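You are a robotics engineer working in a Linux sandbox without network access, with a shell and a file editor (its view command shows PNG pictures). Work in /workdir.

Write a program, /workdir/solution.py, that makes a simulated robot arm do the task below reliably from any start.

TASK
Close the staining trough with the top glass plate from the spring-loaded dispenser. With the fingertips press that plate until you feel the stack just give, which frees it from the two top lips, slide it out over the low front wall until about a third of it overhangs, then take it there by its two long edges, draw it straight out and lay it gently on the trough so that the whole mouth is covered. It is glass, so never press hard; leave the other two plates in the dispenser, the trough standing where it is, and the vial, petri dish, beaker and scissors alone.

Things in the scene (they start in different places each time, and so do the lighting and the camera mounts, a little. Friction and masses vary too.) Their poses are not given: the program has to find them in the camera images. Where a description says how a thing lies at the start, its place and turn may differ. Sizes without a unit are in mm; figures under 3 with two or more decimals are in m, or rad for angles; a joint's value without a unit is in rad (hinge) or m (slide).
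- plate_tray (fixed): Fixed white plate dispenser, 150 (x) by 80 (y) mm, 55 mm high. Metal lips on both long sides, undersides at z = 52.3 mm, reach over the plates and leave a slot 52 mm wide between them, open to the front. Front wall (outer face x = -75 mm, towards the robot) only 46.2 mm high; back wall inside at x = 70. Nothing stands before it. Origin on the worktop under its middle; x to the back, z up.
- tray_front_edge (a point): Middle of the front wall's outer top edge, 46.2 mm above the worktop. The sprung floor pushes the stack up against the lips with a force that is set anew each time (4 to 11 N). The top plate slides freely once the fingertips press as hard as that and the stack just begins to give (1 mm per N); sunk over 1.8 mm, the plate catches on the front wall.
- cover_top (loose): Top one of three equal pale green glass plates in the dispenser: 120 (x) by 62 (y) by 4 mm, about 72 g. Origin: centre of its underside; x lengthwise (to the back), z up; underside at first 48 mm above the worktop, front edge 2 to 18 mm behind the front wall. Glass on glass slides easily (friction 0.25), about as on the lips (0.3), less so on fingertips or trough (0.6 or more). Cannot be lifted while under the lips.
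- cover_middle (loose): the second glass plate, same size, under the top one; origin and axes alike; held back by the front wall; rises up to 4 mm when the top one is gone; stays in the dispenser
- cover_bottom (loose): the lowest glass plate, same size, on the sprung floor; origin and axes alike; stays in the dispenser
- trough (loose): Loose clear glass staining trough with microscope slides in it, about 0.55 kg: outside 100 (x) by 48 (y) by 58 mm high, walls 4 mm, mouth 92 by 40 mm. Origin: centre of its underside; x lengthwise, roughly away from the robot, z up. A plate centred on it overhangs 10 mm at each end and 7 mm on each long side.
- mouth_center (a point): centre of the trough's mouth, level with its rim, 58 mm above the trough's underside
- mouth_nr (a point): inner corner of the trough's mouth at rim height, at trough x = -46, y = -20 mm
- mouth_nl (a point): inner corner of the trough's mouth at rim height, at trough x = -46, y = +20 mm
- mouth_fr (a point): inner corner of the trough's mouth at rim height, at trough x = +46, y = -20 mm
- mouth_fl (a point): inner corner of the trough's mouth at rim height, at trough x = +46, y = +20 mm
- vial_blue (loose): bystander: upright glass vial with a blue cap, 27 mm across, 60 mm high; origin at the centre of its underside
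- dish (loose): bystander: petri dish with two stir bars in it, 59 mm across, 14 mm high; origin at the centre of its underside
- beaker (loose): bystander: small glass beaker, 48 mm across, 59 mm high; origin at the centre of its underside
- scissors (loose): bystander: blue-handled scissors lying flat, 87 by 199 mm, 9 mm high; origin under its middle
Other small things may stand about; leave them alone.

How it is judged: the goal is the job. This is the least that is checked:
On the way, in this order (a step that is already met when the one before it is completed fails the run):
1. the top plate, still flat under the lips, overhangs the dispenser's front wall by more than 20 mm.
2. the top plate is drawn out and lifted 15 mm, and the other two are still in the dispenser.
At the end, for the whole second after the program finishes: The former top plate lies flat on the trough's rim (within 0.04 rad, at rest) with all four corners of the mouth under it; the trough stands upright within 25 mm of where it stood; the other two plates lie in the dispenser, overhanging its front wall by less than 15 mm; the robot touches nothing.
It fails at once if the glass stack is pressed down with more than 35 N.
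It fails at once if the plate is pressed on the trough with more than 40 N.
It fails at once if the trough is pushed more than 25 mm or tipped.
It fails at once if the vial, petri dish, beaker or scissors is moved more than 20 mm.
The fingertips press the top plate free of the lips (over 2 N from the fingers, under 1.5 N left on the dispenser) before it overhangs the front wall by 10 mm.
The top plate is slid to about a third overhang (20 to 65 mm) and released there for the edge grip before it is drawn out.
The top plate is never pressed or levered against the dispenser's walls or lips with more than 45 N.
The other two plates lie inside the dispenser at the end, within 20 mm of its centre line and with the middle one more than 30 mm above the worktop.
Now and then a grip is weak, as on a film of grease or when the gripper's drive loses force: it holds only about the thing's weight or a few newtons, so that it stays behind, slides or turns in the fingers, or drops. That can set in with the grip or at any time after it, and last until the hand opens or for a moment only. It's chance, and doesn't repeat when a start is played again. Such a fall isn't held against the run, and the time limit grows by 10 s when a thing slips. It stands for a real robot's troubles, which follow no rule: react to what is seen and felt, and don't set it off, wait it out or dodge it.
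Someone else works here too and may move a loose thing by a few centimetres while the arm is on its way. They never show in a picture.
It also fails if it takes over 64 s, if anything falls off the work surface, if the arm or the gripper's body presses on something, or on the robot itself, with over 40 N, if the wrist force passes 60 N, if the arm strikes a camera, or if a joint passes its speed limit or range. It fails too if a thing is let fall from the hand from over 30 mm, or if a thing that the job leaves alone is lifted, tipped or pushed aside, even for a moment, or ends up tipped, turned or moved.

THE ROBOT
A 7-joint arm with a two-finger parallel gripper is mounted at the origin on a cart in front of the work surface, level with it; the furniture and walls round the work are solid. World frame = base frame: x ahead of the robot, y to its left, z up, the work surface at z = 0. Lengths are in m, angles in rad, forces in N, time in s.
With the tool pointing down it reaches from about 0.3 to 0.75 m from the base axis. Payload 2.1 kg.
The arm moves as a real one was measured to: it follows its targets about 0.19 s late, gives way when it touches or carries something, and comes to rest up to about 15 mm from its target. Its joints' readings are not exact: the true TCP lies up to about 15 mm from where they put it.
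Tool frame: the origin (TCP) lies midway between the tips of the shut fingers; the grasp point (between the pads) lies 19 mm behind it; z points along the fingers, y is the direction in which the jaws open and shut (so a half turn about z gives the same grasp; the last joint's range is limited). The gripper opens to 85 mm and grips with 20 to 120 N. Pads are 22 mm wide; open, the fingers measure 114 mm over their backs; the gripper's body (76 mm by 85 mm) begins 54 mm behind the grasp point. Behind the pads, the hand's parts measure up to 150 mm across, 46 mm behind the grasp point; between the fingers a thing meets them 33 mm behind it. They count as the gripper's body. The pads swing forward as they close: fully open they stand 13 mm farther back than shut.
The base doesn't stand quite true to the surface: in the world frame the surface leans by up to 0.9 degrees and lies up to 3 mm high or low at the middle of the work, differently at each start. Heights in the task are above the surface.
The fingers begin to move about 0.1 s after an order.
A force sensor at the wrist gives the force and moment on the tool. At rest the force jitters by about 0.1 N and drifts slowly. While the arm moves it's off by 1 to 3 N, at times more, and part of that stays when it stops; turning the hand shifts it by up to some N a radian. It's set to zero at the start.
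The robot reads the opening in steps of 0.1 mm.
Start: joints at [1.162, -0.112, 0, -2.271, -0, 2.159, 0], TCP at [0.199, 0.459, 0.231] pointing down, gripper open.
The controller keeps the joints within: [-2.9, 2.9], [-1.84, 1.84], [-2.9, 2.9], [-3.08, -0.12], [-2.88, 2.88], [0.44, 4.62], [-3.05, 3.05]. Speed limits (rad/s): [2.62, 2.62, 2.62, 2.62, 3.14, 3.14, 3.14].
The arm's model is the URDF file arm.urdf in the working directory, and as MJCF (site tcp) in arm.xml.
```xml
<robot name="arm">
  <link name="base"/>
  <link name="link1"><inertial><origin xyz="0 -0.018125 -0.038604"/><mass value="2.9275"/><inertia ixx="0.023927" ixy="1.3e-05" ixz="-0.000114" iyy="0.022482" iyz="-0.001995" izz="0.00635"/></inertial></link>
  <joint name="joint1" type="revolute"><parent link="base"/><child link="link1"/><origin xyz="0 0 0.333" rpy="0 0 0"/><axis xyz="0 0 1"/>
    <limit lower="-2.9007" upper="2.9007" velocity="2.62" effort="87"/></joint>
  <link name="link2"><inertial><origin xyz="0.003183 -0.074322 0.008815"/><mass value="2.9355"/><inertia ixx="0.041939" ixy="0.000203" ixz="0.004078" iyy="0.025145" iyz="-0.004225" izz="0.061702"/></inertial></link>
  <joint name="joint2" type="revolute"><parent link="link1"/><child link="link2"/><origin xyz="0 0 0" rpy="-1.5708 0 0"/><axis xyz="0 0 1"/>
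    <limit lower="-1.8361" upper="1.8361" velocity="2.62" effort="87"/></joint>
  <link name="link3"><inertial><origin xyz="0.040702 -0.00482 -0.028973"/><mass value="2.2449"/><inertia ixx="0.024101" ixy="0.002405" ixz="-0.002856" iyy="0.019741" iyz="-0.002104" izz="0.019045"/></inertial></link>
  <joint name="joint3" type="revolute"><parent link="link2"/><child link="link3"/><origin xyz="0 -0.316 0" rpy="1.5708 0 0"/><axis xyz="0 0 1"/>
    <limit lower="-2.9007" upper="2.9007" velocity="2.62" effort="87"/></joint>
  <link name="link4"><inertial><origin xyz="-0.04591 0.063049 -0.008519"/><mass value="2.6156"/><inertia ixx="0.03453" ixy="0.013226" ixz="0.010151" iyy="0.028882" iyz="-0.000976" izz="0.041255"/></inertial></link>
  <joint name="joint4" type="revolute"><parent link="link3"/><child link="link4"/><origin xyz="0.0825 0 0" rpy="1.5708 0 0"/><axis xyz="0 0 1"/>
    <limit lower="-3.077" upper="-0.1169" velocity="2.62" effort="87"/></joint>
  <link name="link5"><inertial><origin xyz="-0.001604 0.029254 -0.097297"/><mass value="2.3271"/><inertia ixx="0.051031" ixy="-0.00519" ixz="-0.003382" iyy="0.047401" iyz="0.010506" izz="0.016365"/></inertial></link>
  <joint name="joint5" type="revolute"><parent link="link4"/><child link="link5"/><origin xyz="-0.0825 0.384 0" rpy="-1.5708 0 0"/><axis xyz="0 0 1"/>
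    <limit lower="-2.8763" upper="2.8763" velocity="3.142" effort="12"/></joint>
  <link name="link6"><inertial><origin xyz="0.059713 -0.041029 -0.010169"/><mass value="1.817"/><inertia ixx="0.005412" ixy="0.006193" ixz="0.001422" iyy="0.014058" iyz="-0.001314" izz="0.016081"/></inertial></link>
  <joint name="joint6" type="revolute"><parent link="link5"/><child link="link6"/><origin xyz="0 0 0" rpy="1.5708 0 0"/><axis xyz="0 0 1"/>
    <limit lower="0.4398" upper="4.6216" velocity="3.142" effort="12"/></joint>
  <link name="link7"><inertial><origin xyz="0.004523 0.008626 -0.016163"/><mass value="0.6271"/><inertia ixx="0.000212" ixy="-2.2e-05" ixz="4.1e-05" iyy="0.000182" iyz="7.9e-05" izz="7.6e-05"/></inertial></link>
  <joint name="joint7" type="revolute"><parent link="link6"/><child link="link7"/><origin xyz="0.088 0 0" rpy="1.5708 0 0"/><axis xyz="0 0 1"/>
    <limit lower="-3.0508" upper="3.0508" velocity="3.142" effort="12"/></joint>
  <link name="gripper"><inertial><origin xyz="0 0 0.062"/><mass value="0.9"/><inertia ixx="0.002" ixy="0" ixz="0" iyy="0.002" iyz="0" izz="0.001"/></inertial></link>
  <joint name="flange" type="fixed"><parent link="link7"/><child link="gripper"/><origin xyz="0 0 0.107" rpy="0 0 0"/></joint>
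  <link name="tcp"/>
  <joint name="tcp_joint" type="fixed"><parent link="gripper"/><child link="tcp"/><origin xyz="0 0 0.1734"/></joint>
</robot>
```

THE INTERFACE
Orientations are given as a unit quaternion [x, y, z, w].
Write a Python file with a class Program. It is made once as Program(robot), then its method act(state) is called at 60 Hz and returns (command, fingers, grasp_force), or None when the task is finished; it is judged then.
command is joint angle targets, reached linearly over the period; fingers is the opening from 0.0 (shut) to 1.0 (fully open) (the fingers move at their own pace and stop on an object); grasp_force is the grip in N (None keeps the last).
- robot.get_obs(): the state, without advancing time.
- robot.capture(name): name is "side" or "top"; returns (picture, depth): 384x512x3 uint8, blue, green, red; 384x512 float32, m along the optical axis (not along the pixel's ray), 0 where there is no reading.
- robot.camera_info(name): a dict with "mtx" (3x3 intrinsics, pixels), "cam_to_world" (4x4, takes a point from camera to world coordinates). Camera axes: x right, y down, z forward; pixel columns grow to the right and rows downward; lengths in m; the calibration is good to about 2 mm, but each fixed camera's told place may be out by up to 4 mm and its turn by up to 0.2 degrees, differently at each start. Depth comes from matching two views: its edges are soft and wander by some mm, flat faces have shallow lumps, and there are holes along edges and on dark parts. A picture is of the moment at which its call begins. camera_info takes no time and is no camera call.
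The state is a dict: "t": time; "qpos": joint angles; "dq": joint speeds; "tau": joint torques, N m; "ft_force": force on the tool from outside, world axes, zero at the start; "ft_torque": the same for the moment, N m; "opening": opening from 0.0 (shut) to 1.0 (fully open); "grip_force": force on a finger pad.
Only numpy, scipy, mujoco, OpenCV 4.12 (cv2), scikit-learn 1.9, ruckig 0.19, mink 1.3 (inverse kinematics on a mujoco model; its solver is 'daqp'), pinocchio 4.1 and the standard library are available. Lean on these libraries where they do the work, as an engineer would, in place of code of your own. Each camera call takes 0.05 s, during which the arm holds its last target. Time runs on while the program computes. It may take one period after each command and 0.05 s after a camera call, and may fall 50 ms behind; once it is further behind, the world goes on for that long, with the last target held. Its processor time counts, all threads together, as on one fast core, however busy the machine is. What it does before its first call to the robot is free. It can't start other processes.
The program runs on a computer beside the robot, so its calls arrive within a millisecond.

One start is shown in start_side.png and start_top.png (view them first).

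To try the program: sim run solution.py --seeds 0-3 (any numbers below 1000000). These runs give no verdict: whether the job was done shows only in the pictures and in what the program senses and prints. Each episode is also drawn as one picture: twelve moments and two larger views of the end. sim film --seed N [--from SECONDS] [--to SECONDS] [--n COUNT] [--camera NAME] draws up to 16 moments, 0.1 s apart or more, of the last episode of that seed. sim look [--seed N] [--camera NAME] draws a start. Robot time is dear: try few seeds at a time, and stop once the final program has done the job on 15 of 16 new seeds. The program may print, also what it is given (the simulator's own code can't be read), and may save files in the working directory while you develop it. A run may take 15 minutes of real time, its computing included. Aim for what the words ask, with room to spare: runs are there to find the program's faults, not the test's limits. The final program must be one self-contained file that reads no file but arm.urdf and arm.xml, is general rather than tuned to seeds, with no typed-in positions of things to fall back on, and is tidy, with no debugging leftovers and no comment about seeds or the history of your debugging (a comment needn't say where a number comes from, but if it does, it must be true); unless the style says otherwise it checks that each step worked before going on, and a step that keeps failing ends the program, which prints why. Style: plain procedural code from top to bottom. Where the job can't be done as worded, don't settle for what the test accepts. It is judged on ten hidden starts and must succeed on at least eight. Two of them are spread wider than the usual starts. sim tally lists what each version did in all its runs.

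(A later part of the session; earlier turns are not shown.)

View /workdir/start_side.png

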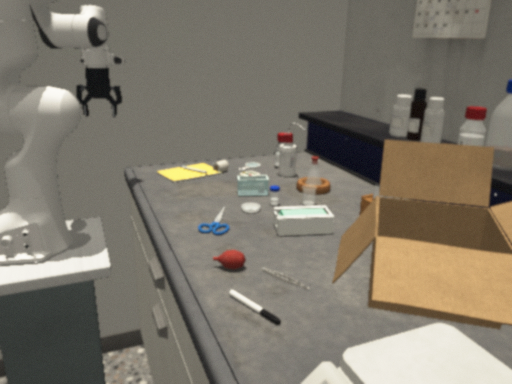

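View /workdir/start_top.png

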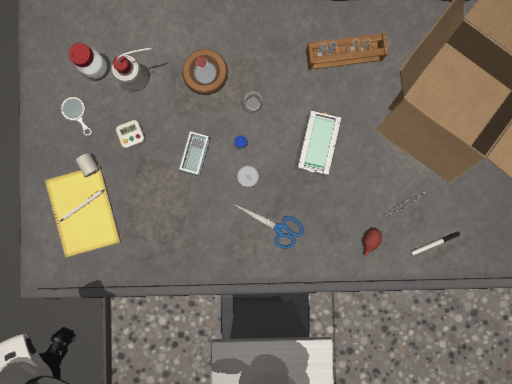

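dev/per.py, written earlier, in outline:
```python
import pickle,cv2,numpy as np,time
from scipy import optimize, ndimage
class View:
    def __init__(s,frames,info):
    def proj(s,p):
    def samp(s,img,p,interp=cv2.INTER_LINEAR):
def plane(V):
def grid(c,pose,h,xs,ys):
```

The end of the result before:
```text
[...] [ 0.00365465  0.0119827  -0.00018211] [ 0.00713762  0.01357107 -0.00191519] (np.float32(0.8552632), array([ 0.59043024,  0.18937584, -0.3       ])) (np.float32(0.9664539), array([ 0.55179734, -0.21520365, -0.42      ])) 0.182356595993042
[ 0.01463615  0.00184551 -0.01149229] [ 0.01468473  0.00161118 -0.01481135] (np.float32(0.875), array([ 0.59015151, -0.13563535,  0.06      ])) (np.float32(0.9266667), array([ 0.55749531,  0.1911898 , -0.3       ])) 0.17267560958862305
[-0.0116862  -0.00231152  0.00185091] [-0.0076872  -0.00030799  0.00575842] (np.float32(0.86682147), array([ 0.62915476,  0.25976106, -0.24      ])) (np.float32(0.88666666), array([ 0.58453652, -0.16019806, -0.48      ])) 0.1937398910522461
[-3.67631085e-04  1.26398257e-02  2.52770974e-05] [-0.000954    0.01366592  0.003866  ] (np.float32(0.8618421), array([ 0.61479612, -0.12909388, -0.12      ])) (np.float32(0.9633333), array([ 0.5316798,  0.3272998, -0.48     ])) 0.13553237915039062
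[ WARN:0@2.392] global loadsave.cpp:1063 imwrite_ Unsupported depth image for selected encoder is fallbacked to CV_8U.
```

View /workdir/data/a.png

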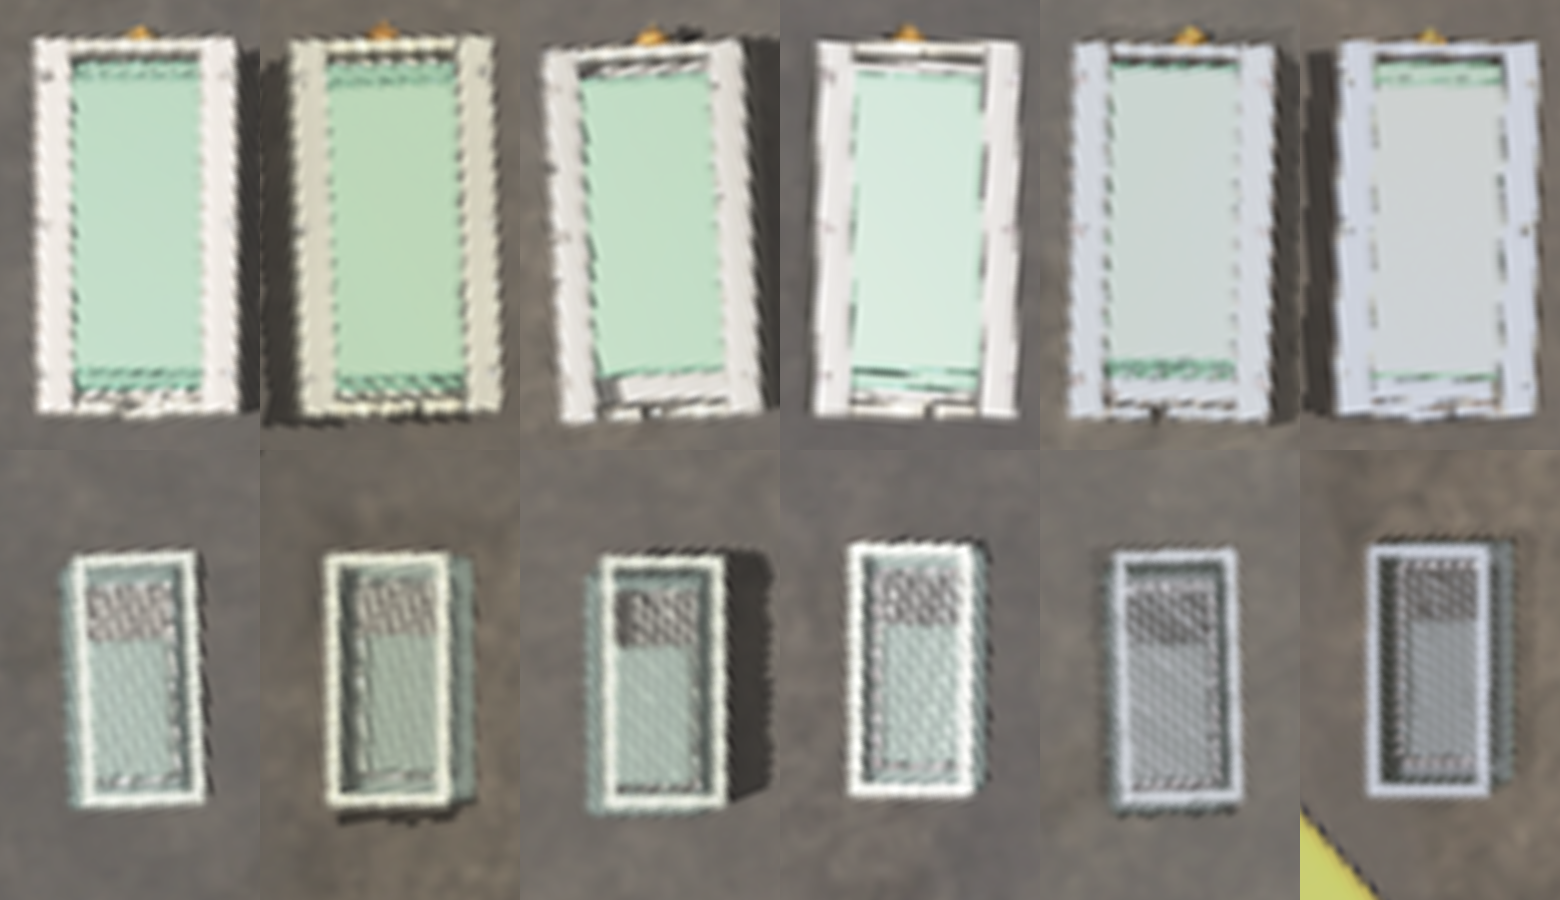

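```bash
cd /workdir; cat > dev/ex1.py <<'E'
import sys; sys.path.insert(0,'/workdir/dev')
import numpy as np, pickle, mujoco, mink
from scipy.spatial.transform import Rotation as Rot
from per import *
m=mujoco.MjModel.from_xml_path('/workdir/arm.xml'); dd=mujoco.MjData(m)
def fk(q):
    dd.qpos[:]=q; mujoco.mj_kinematics(m,dd); return dd.site_xpos[0].copy(), dd.site_xmat[0].reshape(3,3).copy()
def rot(yaw,tilt): return Rot.from_euler('ZYX',[yaw,-tilt,np.pi]).as_matrix()
class Program:
    def __init__(s,r):
        s.r=r; s.g=s.run(); s.log=[]; s.caps={}
        s.cfg=mink.Configuration(m); s.ft=mink.FrameTask('tcp','site',1.0,0.3); s.po=mink.PostureTask(m,[0,0,0.02,0,0,0,0]); s.po.set_target(np.zeros(7))
        s.f=1.0; s.tag=''
    def act(s,st):
        s.st=st
        try: return next(s.g)
        except StopIteration:
            pickle.dump((s.log,s.caps),open('/workdir/data/ex1.pkl','wb')); return None
    def cmd(s,p):
        s.p=np.array(p,float)
        s.ft.set_target(mink.SE3.from_rotation_and_translation(mink.SO3.from_matrix(rot(p[3],p[4])),s.p[:3]))
        for i in range(2): s.cfg.integrate_inplace(mink.solve_ik(s.cfg,[s.ft,s.po],1.0,'daqp',1e-6),1.0)
        s.log.append(dict(s.st,p=s.p.copy(),qc=s.cfg.q.copy(),tag=s.tag,tcp=fk(s.st['qpos'])[0],R=fk(s.st['qpos'])[1]))
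        return s.cfg.q.copy(),s.f,40
    def move(s,p,T,wait=0.6):
        a=s.p.copy();n=int(T*60)
        for i in range(1,n+1):
            u=i/n; yield s.cmd(a+(np.array(p)-a)*(10*u**3-15*u**4+6*u**5))
        for i in range(int(wait*60)): yield s.cmd(s.p)
    def cap(s,n):
        s.caps[n]={c:([s.r.capture(c) for i in range(2)],s.r.camera_info(c)) for c in ('top','side')}; s.caps[n]['st']=s.st
    def run(s):
        s.cap('start');V=View(*s.caps['start']['top']);c=plane(V);D=coarse(V,c,.15,.08,.04,.065)[1]
        s.caps['D']=D;s.caps['c']=c
        z=c[:2]@D[:2]+c[2]
        s.cfg.update(s.st['qpos']);p,R=fk(s.st['qpos']);s.p=np.r_[p,np.arctan2(R[1,0],R[0,0]),0]
        s.tag='go';s.f=0
        yield from s.move([D[0],D[1],z+.1,D[2],0.6],2.5);s.cap('tilt')
        s.f=1; yield from s.move(s.p,.2);s.cap('tiltopen');s.f=0
        s.tag='up'
        yield from s.move([D[0],D[1],z+.1,D[2],0],1.5);s.cap('vert')
        s.f=1; yield from s.move(s.p,.2);s.cap('vertopen');s.f=0
        yield from s.move([D[0],D[1],z+.08,D[2],0],1)
        s.tag='down';f0=s.st['ft_force'][2]
        while s.st['ft_force'][2]-f0<15 and s.p[2]>z+0.0:
            yield s.cmd(s.p-[0,0,.006/60,0,0])
        s.tag='hold'
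        yield from s.move(s.p,.2);s.cap('press')
        s.tag='rise'
        while s.st['ft_force'][2]-f0>8.5:
            yield s.cmd(s.p+[0,0,.004/60,0,0])
        s.tag='slide'
        yield from s.move(s.p-.05*np.array([np.cos(D[2]),np.sin(D[2]),0,0,0]),3);s.cap('slid')
        s.tag='lift'
        yield from s.move(s.p+[0,0,.04,0,0],1);s.cap('lift')
        yield from s.move(s.p+[-0.03,0,0,0,0.5],1.2);s.cap('lift2')
E
time sim run dev/ex1.py --seeds 1; ls pics
```

```text
seed 1: ran (33.43 s, 0.25 s of it while the program computed)
  peaks (forces smoothed over 0.04 s; joint_speed as a share of its limit): {'wrist_N': 15.94, 'joint_speed': 0.83}
seed 1 drawn, picture: /workdir/pics/film_7_1.png
1 run
film_7_1.png

real	2m1.827s
user	0m0.045s
sys	0m0.015s
```

View /workdir/pics/film_7_1.png

```bash
cd /workdir; cat > dev/v2.py <<'E'
import pickle,numpy as np,cv2,sys
sys.path.insert(0,'dev')
from per import *
np.set_printoptions(precision=1,suppress=True,linewidth=200)
log,caps=pickle.load(open('data/ex1.pkl','rb'))
for l in log[::15]:
    print('%.2f'%l['t'],l['tag'],l['p'][:3]*1e3,(l['tcp']-l['p'][:3])*1e3,l['ft_force'],(l['qpos']-l['qc'])*1e3)
D=caps['D'];c=caps['c']
rows=[]
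for n in ['tilt','tiltopen','vert','vertopen','press','lift2']:
    r=[]
    for cam in ('top','side'):
        V=View(*caps[n][cam]);u,v=V.proj(np.array([D[0]-.03,D[1],.12 if cam=='side' else .06]));u=int(u);v=int(v)
        zc=cv2.applyColorMap(np.clip(np.nan_to_num(V.P[...,2])/0.4*255,0,255).astype(np.uint8),cv2.COLORMAP_JET); zc[np.isnan(V.dep)]=0
        r+=[cv2.resize(a[v-50:v+50,u-45:u+45].astype(np.uint8),None,fx=3,fy=3,interpolation=cv2.INTER_CUBIC) for a in (V.im,zc)]
    rows.append(np.vstack(r))
cv2.imwrite('data/a.png',np.hstack(rows))
E
python dev/v2.py
```

View /workdir/data/a.png

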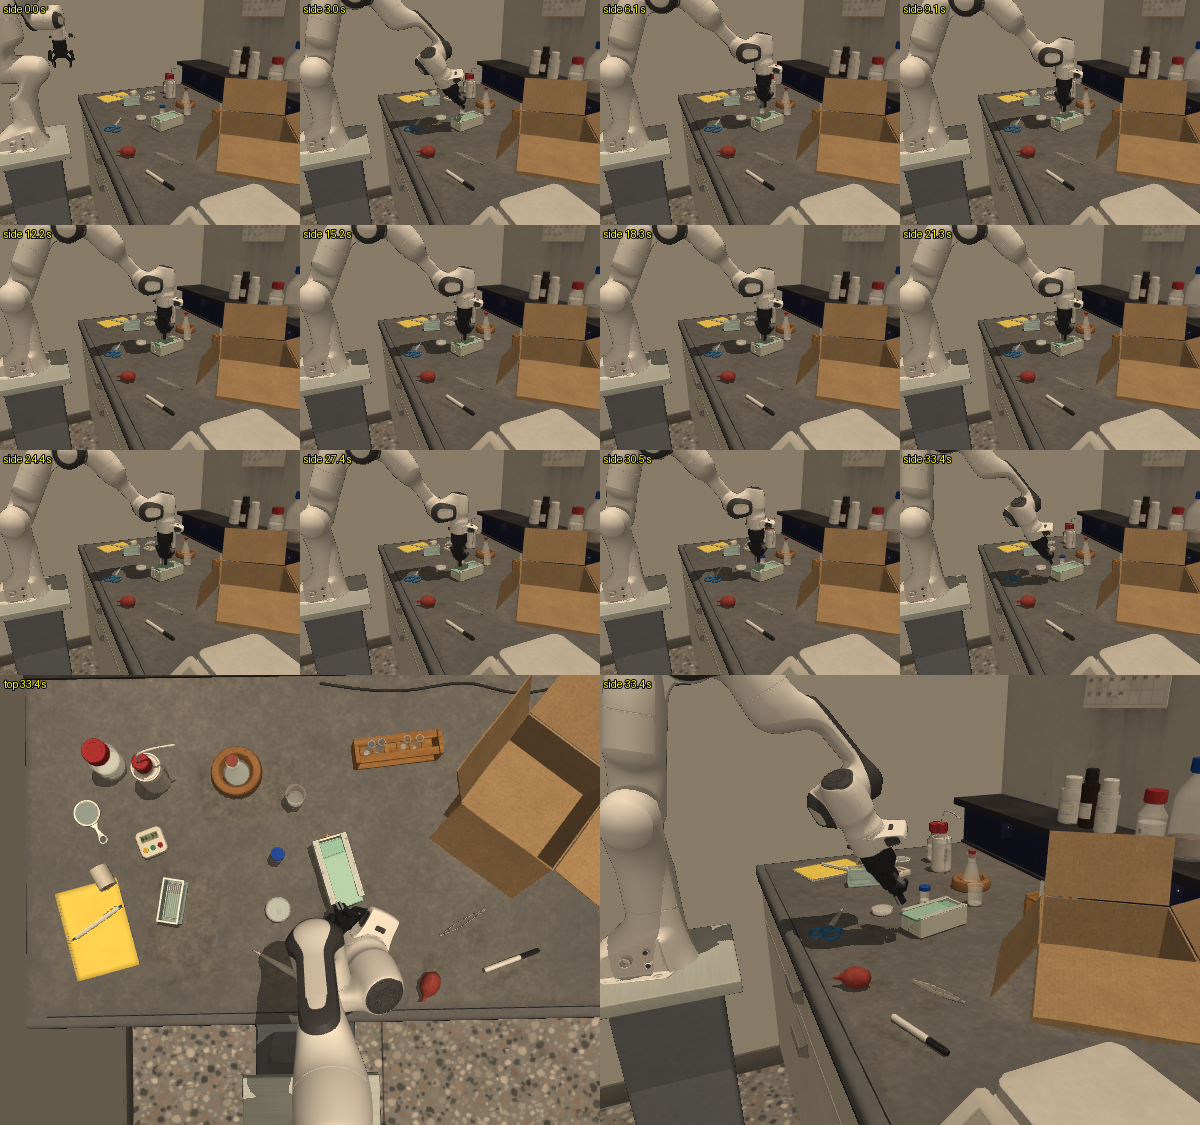

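```text
0.00 go [198.6 458.5 229.8] [-0.  0.  0.] [0. 0. 0.] [-0.   2.2  0.   3.2  0.  -4.1 -0. ]
0.57 go [203.  453.1 228.5] [-4.6  4.9  0.9] [0.2 0.3 0.5] [ 12.4  14.2  -0.   20.9  -0.  -17.    2.9]
0.82 go [225.6 425.6 221.4] [-21.2  26.5   3. ] [-0.9  0.8 -0. ] [ 63.2  70.4   0.   97.4  -1.  -72.3  21.4]
1.07 go [272.2 368.8 206.8] [-37.   55.7   5.5] [-2.1  1.7  0.8] [ 133.   125.8   -0.1  170.9  -10.5 -125.2   66.9]
1.32 go [339.3 287.  185.8] [-46.7  74.2  11.1] [0.3 1.1 1.2] [ 201.9  102.3   -3.5  171.3  -58.9 -170.4  133.7]
1.57 go [417.8 191.3 161.3] [-55.1  79.7  15.2] [-0.8  2.1 -1.9] [ 218.1  -16.9   -8.3   80.4 -165.7 -194.2  229.8]
1.82 go [495.4  96.7 137. ] [-62.8  75.4  21.8] [0.6 1.  2.7] [ 146.8 -162.3   -8.8  -75.8 -363.  -152.4  370.9]
2.08 go [560.2  17.7 116.7] [-63.5  61.9  22.6] [ 0.6 -0.2 -0.3] [ 104.5 -208.6   -8.8 -199.2 -379.6  -48.9  372.4]
2.33 go [603.6 -35.2 103.1] [-47.6  43.2  15.7] [ 0.2 -0.4  0.6] [  75.1 -151.5   -8.8 -170.2 -205.2  -17.3  200.6]
2.58 go [623.2 -59.1  97. ] [-25.4  18.9   4.1] [-0.1  0.6 -1.1] [ 32.1 -69.3  -8.8 -89.2 -92.8 -14.4  85.2]
2.83 go [626.3 -62.8  96.1] [-9.5  3.5 -3.5] [-0.7 -0.7 -0.1] [  7.8 -13.5  -8.7 -27.6 -39.3 -14.   35.7]
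3.08 go [626.3 -62.8  96.1] [-5.4  2.4 -4. ] [-0.9 -0.4 -0.3] [  6.3  -3.7  -8.8 -14.5 -31.5 -14.   31.3]
3.33 go [626.3 -62.8  96.1] [-5.2  2.4 -3.8] [-1.  -0.1 -0.2] [  6.3  -3.7  -8.8 -14.1 -31.1 -14.   31.3]
3.77 go [626.3 -62.8  96.1] [-5.2  2.4 -3.8] [-0.8  0.  -0.2] [  6.3  -3.7  -8.8 -14.1 -31.  -14.   31.3]
4.03 go [626.3 -62.8  96.1] [-5.2  2.4 -3.8] [-1.1 -0.1 -0.2] [  6.3  -3.7  -8.8 -14.1 -31.  -14.   31.3]
4.28 go [626.3 -62.8  96.1] [-5.2  2.4 -3.8] [-0.9  0.  -0.4] [  6.3  -3.7  -8.8 -14.1 -31.  -14.   31.3]
4.72 up [626.3 -62.8  96.1] [-5.2  2.4 -3.8] [-0.9  0.  -0.3] [  6.1  -3.6  -8.7 -13.1 -19.5 -14.5  20. ]
4.97 up [626.3 -62.8  96.1] [-4.8  2.4 -3.5] [-1.8 -0.4 -0.3] [   9.5    1.1   -8.8    8.2  236.   -16.5 -231.1]
5.22 up [626.3 -62.8  96.1] [ 2.   0.7 -0.7] [-0.8  0.5 -0.2] [  50.1    9.8   -8.7    5.8  516.7   68.3 -485.1]
5.47 up [626.3 -62.8  96.1] [ 0.5  4.6 -3.3] [-0.7 -0.  -0.3] [  37.5  -22.6   -8.8 -110.4  294.3  211.3 -273.3]
5.72 up [626.3 -62.8  96.1] [-7.5  4.9  0.1] [-1.   0.2 -0.4] [   8.7  -68.    -8.7 -151.2  106.6  191.7 -104.2]
5.97 up [626.3 -62.8  96.1] [-6.   2.1  2.3] [-1.3 -0.2  0. ] [  2.7 -50.3  -7.5 -90.6  42.6  95.5 -43.2]
6.22 up [626.3 -62.8  96.1] [-2.2  0.5 -1.9] [-0.6  0.5  0.2] [  2.4 -12.8  -6.1 -31.6  21.5  36.3 -22.8]
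6.47 up [626.3 -62.8  96.1] [-1.4  0.2 -3.6] [-0.7 -0.   0. ] [  2.4  -5.3  -6.1 -23.1  20.1  31.  -21.1]
6.72 up [626.3 -62.8  96.1] [-1.2  0.2 -3.3] [-0.7 -0.1  0.2] [  2.4  -5.3  -6.1 -22.3  20.1  30.2 -21. ]
7.17 up [626.3 -62.8  96.1] [-1.2  0.2 -3.3] [-0.7  0.   0.1] [  2.4  -5.3  -6.1 -22.3  20.1  30.1 -21. ]
7.42 up [626.3 -62.8  96.1] [-1.2  0.2 -3.3] [-0.8 -0.   0.1] [  2.4  -5.3  -6.1 -22.3  20.1  30.1 -21. ]
7.67 up [626.3 -62.8  96.1] [-1.2  0.2 -3.3] [-0.7 -0.1  0.1] [  2.4  -5.3  -6.1 -22.3  20.1  30.1 -21. ]
8.12 up [626.3 -62.8  94.6] [-1.2  0.2 -1.9] [-0.6 -0.   0.1] [  2.4  -7.7  -6.1 -21.7  20.1  27.2 -20.9]
8.38 up [626.3 -62.8  87.3] [-1.7  0.2  4.2] [-0.8 -0.1  0.9] [  2.4 -17.8  -6.1 -19.5  20.1  12.8 -20.9]
8.62 up [626.3 -62.8  78.9] [-4.5  0.5  5.4] [-0.4  0.5 -0. ] [  2.4 -20.6  -6.1 -17.5  20.1  -3.5 -20.9]
8.88 up [626.3 -62.8  76.1] [-7.3  0.8  0.3] [-0.8 -0.3  0.1] [  2.4 -12.1  -6.1 -15.8  20.   -8.9 -20.8]
9.12 up [626.3 -62.8  76.1] [-7.3  0.8 -1.6] [-0.7  0.   0.1] [  2.4  -7.5  -6.1 -13.6  20.   -9.  -20.8]
9.38 up [626.3 -62.8  76.1] [-6.9  0.7 -1.3] [-0.7 -0.3  0.1] [  2.4  -7.5  -6.1 -12.6  20.   -9.  -20.7]
9.62 down [626.3 -62.8  75.4] [-6.9  0.7 -0.5] [-0.6 -0.1  0.2] [  2.4  -8.7  -6.1 -12.5  20.  -10.3 -20.7]
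9.88 down [626.3 -62.8  73.9] [-7.   0.7  0.5] [-0.6 -0.1  0.3] [  2.4 -10.6  -6.1 -12.2  20.  -13.1 -20.7]
10.12 down [626.3 -62.8  72.4] [-7.1  0.7  0.5] [-0.5 -0.1  0.3] [  2.4 -10.5  -6.1 -12.   20.  -13.8 -20.7]
10.38 down [626.3 -62.8  70.9] [-7.1  0.7  0.4] [-0.4 -0.1  0.1] [  2.4 -10.2  -6.1 -11.8  20.  -13.8 -20.7]
10.62 down [626.3 -62.8  69.4] [-7.   0.7  0.5] [-0.2 -0.1 -0.1] [  2.4 -10.2  -6.1 -11.6  20.  -13.9 -20.7]
10.88 down [626.3 -62.8  67.9] [-7.   0.7  0.5] [-0.6 -0.   0.2] [  2.4 -10.1  -6.1 -11.4  20.  -14.1 -20.7]
11.12 down [626.3 -62.8  66.4] [-7.   0.6  0.5] [-0.5  0.1  0. ] [  2.4 -10.   -6.1 -11.2  20.  -14.2 -20.7]
11.38 down [626.3 -62.8  64.9] [-6.9  0.6  0.5] [-0.3 -0.   0.3] [  2.4  -9.9  -6.1 -11.   20.  -14.2 -20.7]
11.62 down [626.3 -62.8  63.4] [-6.9  0.6  0.6] [-0.6 -0.2  0.1] [  2.4  -9.9  -6.1 -10.9  20.  -14.3 -20.7]
11.88 down [626.3 -62.8  61.9] [-6.9  0.6  0.6] [-0.8 -0.2  0.3] [  2.4  -9.8  -6.1 -10.8  20.  -14.4 -20.7]
12.12 down [626.3 -62.8  60.4] [-6.8  0.6  0.6] [-0.3 -0.2 -0.1] [  2.4  -9.8  -6.1 -10.7  20.  -14.5 -20.7]
12.38 down [626.3 -62.8  58.9] [-6.8  0.5  0.6] [-0.6 -0.3  0.1] [  2.4  -9.8  -6.1 -10.6  20.  -14.5 -20.7]
12.62 down [626.3 -62.8  57.4] [-6.6  0.4  1.1] [-0.6 -0.2  0.5] [  2.4 -10.5  -6.1 -10.5  19.4 -14.6 -20.6]
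12.88 down [626.3 -62.8  55.9] [-6.6  0.4  0.8] [-0.4 -0.2  0.2] [  2.4 -10.1  -6.1 -10.5  19.4 -14.4 -20.6]
13.12 down [626.3 -62.8  54.4] [-6.6  0.4  2.1] [-1.   0.   1.6] [  2.4 -12.2  -6.1 -10.3  19.3 -16.5 -20.5]
13.38 down [626.3 -62.8  52.9] [-6.6  0.4  3.5] [-1.3  0.   2.3] [  2.4 -14.9  -6.1 -10.3  19.3 -19.3 -20.5]
13.62 down [626.3 -62.8  51.4] [-6.6  0.4  5. ] [-1.4 -0.1  3.2] [  2.4 -17.6  -6.1 -10.3  19.3 -22.  -20.4]
13.88 down [626.3 -62.8  49.9] [-6.6  0.4  6.4] [-1.8 -0.2  4. ] [  2.4 -20.3  -6.1 -10.4  19.3 -24.6 -20.3]
14.12 down [626.3 -62.8  48.4] [-6.6  0.4  7.9] [-2.1  0.   4.8] [  2.4 -23.   -6.1 -10.4  19.3 -27.3 -20.2]
14.38 down [626.3 -62.8  46.9] [-6.5  0.4  9.4] [-2.6  0.   5.7] [  2.4 -25.8  -6.1 -10.5  19.3 -29.9 -20.2]
14.62 down [626.3 -62.8  45.4] [-6.6  0.4 10.8] [-2.8  0.1  6.5] [  2.4 -28.5  -6.1 -10.5  19.3 -32.6 -20.1]
14.88 down [626.3 -62.8  43.9] [-6.4  0.4 12.2] [-2.7  0.3  7.3] [  2.4 -31.   -6.1 -10.6  19.3 -34.5 -20. ]
15.12 down [626.3 -62.8  42.4] [-5.8  0.4 13.7] [-2.8  0.2  7.9] [  2.4 -33.4  -6.  -10.7  19.3 -34.7 -19.8]
15.38 down [626.3 -62.8  40.9] [-5.5  0.3 14.7] [-2.7  0.1  8.4] [  2.4 -35.3  -6.  -10.9  19.3 -35.4 -19.7]
15.62 down [626.3 -62.8  39.4] [-5.4  0.3 15.7] [-3.   0.3  8.8] [  2.4 -37.   -6.  -11.   19.3 -36.6 -19.6]
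15.88 down [626.3 -62.8  37.9] [-5.3  0.3 16.6] [-3.2  0.2  9.4] [  2.4 -38.8  -5.9 -11.2  19.3 -37.9 -19.5]
16.12 down [626.3 -62.8  36.4] [-5.2  0.3 17.5] [-3.5  0.2  9.9] [  2.4 -40.6  -5.9 -11.4  19.3 -39.1 -19.4]
16.38 down [626.3 -62.8  34.9] [-5.1  0.3 18.5] [-3.5  0.3 10.7] [  2.4 -42.4  -5.9 -11.6  19.3 -40.4 -19.4]
16.62 down [626.3 -62.8  33.4] [-5.   0.3 19.4] [-3.6  0.4 11.1] [  2.4 -44.2  -5.9 -11.8  19.3 -41.6 -19.3]
16.88 down [626.3 -62.8  31.9] [-4.9  0.3 20.4] [-4.1  0.4 12.4] [  2.4 -46.1  -5.9 -12.   19.3 -43.  -19.2]
17.12 down [626.3 -62.8  30.4] [-4.9  0.3 21.9] [-4.2  0.5 12.7] [  2.4 -48.9  -5.9 -12.3  19.3 -45.6 -19.2]
17.38 down [626.3 -62.8  28.9] [-4.9  0.3 23.3] [-4.6  0.4 13.5] [  2.4 -51.8  -5.9 -12.5  19.3 -48.2 -19.2]
17.62 down [626.3 -62.8  27.4] [-4.9  0.3 24.8] [-4.9  0.5 14.5] [  2.4 -54.7  -5.9 -12.8  19.3 -50.8 -19.2]
17.88 hold [626.3 -62.8  26.4] [-4.9  0.3 25.8] [-5.2  0.4 15.3] [  2.4 -56.6  -5.9 -13.   19.3 -52.5 -19.2]
18.12 hold [626.3 -62.8  26.4] [-4.9  0.3 25.8] [-5.1  0.5 15.4] [  2.4 -56.6  -5.9 -13.   19.3 -52.5 -19.2]
18.38 hold [626.3 -62.8  26.4] [-4.9  0.3 25.8] [-5.1  0.5 15.5] [  2.4 -56.6  -5.9 -13.   19.3 -52.5 -19.2]
18.82 rise [626.3 -62.8  26.5] [-4.9  0.3 25.6] [-5.1  0.5 15.5] [  2.4 -56.3  -5.9 -13.   19.3 -52.3 -19.2]
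19.07 rise [626.3 -62.8  27.5] [-4.9  0.3 24.6] [-5.1  0.5 15.4] [  2.4 -54.3  -5.9 -12.8  19.3 -50.5 -19.2]
19.32 rise [626.3 -62.8  28.5] [-4.9  0.3 23.6] [-5.2  0.5 15.4] [  2.4 -52.4  -5.9 -12.6  19.3 -48.7 -19.2]
19.57 rise [626.3 -62.8  29.5] [-4.9  0.3 22.6] [-5.1  0.5 15.4] [  2.4 -50.4  -5.9 -12.4  19.3 -47.  -19.2]
19.82 rise [626.3 -62.8  30.5] [-4.9  0.3 21.6] [-5.2  0.5 15.5] [  2.4 -48.5  -5.9 -12.3  19.3 -45.2 -19.2]
20.07 rise [626.3 -62.8  31.5] [-4.9  0.3 20.6] [-5.3  0.4 15.3] [  2.4 -46.5  -5.9 -12.1  19.3 -43.4 -19.2]
20.32 rise [626.3 -62.8  32.5] [-4.9  0.3 19.7] [-5.4  0.6 15.3] [  2.4 -44.6  -5.9 -11.9  19.3 -41.7 -19.2]
20.57 rise [626.3 -62.8  33.5] [-4.9  0.3 18.7] [-5.6  0.5 15. ] [  2.4 -42.7  -5.9 -11.7  19.3 -39.9 -19.2]
20.82 rise [626.3 -62.8  34.5] [-4.9  0.3 17.7] [-5.4  0.5 14.5] [  2.4 -40.7  -5.9 -11.5  19.3 -38.1 -19.2]
21.07 rise [626.3 -62.8  35.5] [-4.9  0.3 16.7] [-5.6  0.5 14.3] [  2.4 -38.8  -5.9 -11.3  19.3 -36.3 -19.2]
21.32 rise [626.3 -62.8  36.5] [-4.7  0.3 15.8] [-3.9  0.4 11.9] [  2.4 -36.9  -5.9 -11.   19.3 -34.5 -19.2]
21.57 rise [626.3 -62.8  37.5] [-4.7  0.3 14.8] [-4.2  0.4 11.7] [  2.4 -35.   -5.9 -10.8  19.3 -32.7 -19.2]
21.82 rise [626.3 -62.8  38.5] [-4.3  0.2 14.1] [-3.5  0.4 11.4] [  2.4 -33.1  -5.9  -9.9  19.3 -30.9 -19.2]
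22.07 rise [626.3 -62.8  39.5] [-4.   0.2 13.4] [-3.4  0.4 11. ] [  2.4 -31.2  -5.9  -9.1  19.3 -29.1 -19.1]
22.32 rise [626.3 -62.8  40.5] [-3.6  0.2 12.6] [-3.4  0.4 10.5] [  2.4 -29.3  -5.9  -8.4  19.3 -27.3 -19.1]
22.57 rise [626.3 -62.8  41.5] [-3.3  0.1 11.9] [-3.3  0.5 10.5] [  2.4 -27.4  -5.9  -7.7  19.3 -25.5 -19.1]
22.82 rise [626.3 -62.8  42.5] [-3.   0.1 11.1] [-3.2  0.3 10.2] [  2.4 -25.5  -5.9  -7.   19.3 -23.7 -19.1]
23.07 rise [626.3 -62.8  43.5] [-2.7  0.1 10.4] [-3.3  0.5 10.1] [  2.4 -23.6  -5.9  -6.3  19.3 -21.9 -19.1]
23.32 rise [626.3 -62.8  44.5] [-2.4  0.   9.6] [-3.3  0.3  9.8] [  2.4 -21.7  -5.9  -5.6  19.3 -20.1 -19.1]
23.57 rise [626.3 -62.8  45.5] [-2.1 -0.   8.9] [-3.1  0.3  9.6] [  2.4 -19.8  -5.9  -4.9  19.3 -18.2 -19.1]
23.82 rise [626.3 -62.8  46.5] [-1.8 -0.   8.1] [-2.8  0.2  9.3] [  2.4 -17.9  -5.9  -4.3  19.3 -16.4 -19.1]
24.07 rise [626.3 -62.8  47.5] [-1.5 -0.1  7.4] [-3.   0.4  9. ] [  2.4 -16.   -5.9  -3.7  19.3 -14.6 -19.1]
24.32 rise [626.3 -62.8  48.5] [-1.2 -0.1  6.6] [-2.9  0.3  8.8] [  2.4 -14.2  -5.9  -3.1  19.3 -12.8 -19.1]
24.57 slide [626.2 -62.8  48.8] [-0.8 -0.1  6.5] [-2.9  0.3  8.5] [  2.4 -13.5  -5.8  -2.2  19.3 -12.4 -19. ]
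24.82 slide [625.1 -63.1  48.8] [0.2 0.2 6.5] [-2.8  0.4  8.5] [  3.  -11.   -5.8   2.2  19.3 -14.3 -18.5]
25.07 slide [622.3 -63.8  48.8] [3.1 0.9 6.5] [-2.8  0.4  8.5] [  4.5  -4.4  -5.8  13.7  19.3 -19.1 -16.9]
25.32 slide [617.6 -64.9  48.8] [7.7 2.  6.6] [-2.1  0.3  8.3] [  7.1   6.5  -5.8  32.5  19.3 -27.1 -14.3]
25.57 slide [611.3 -66.5  48.8] [13.8  3.6  7.2] [0.4 0.3 7.3] [ 10.7  18.2  -5.8  53.7  19.3 -33.8 -10.7]
25.82 slide [604.  -68.3  48.8] [20.1  5.1  7.1] [2.3 0.4 7.2] [ 14.5  27.6  -5.8  66.8  19.3 -27.9  -6.5]
26.07 slide [596.5 -70.1  48.8] [21.7  5.8  7.1] [2.9 0.8 7.1] [ 16.3  29.8  -5.8  70.   19.3 -27.2  -2.1]
26.32 slide [589.5 -71.8  48.8] [21.2  6.1  7. ] [2.6 1.2 6.8] [ 17.1  28.1  -5.9  67.   19.3 -26.    2.1]
26.57 slide [583.9 -73.2  48.8] [19.9  6.1  7. ] [1.9 1.1 6.2] [ 17.2  24.8  -5.8  61.3  19.3 -23.9   5.6]
26.82 slide [580.1 -74.1  48.8] [18.   5.8  6.9] [1.5 0.9 6.9] [ 16.5  20.5  -5.8  54.1  19.3 -21.4   8. ]
27.07 slide [578.2 -74.6  48.8] [16.3  5.2  6.9] [2.1 1.1 6.5] [ 15.5  16.4  -5.8  47.1  18.6 -18.1   9.2]
27.32 slide [577.7 -74.7  48.8] [15.   4.8  6.9] [2.3 0.6 6.4] [ 14.6  13.3  -5.8  41.9  18.2 -15.8   9.5]
27.57 slide [577.7 -74.7  48.8] [14.6  4.7  6.9] [2.3 0.7 6.3] [ 14.4  12.4  -5.8  40.1  18.  -14.9   9.5]
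27.82 slide [577.7 -74.7  48.8] [14.6  4.7  6.9] [2.2 0.7 6.4] [ 14.4  12.3  -5.9  40.1  18.  -14.8   9.5]
28.27 lift [577.7 -74.7  49. ] [14.6  4.7  6.7] [2.3 0.6 6.3] [ 14.4  12.8  -5.8  40.1  18.  -14.4   9.5]
28.52 lift [577.7 -74.7  57.2] [14.6  4.7 -1.2] [2.  0.5 5.1] [14.3 28.6 -5.8 39.6 17.9  2.2  9.5]
28.77 lift [577.7 -74.7  74.9] [ 11.5   3.8 -18.1] [-0.3 -0.1  0.3] [12.6 55.6 -5.8 28.3 16.2 38.7  9.5]
29.02 lift [577.7 -74.7  87.3] [  9.    3.  -20.5] [-0.  -0.3  0. ] [10.7 55.  -5.8 19.9 15.  43.6  9.5]
29.27 lift [577.7 -74.7  88.8] [ 9.2  3.1 -7.6] [-0.9 -0.1  0.4] [10.7 29.4 -5.8 19.2 15.  21.8  9.5]
29.52 lift [577.7 -74.7  88.8] [ 8.   3.3 -6.7] [-0.7 -0.1 -0.1] [10.7 25.6 -5.8 16.1 14.9 19.8  9.5]
29.77 lift [577.7 -74.7  88.8] [ 7.4  3.3 -7.3] [-0.7 -0.1  0.2] [10.7 25.6 -5.8 14.9 14.9 19.8  9.5]
30.23 lift [576.1 -74.7  88.8] [ 8.9  3.3 -7.3] [-0.4 -0.2  0.3] [ 13.9  42.3  -5.8  48.3  -0.8 -22.   24.9]
30.48 lift [568.  -74.7  88.8] [15.3  1.  -8. ] [ 0.9 -0.   0.7] [  19.2   97.4   -5.8  169.  -113.4 -182.5  122.1]
30.73 lift [556.6 -74.7  88.8] [22.7  2.  -9.8] [-1.   1.   0.1] [ -22.8   96.4   -5.6  177.5 -397.5 -210.8  369.8]
30.98 lift [549.  -74.7  88.8] [13.9 -0.5 -9.9] [-0.7 -1.3 -0.9] [ -42.4   47.7   -2.4   39.8 -502.1  -65.5  456.6]
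31.23 lift [547.7 -74.7  88.8] [ 2.4  0.2 -9.5] [-1.5  0.2  0.1] [ -7.3  28.2  -2.4  12.9 -94.7 -16.3  93.1]
31.48 lift [547.7 -74.7  88.8] [ 0.7 -0.6 -9.4] [-0.6 -0.1 -0. ] [ -7.2  25.7  -2.4  12.9 -29.7 -16.   26.6]
31.73 lift [547.7 -74.7  88.8] [ 0.8 -0.6 -9.2] [-0.9 -0.4  0. ] [ -7.2  25.3  -2.4  12.9 -29.7 -16.   26.4]
```

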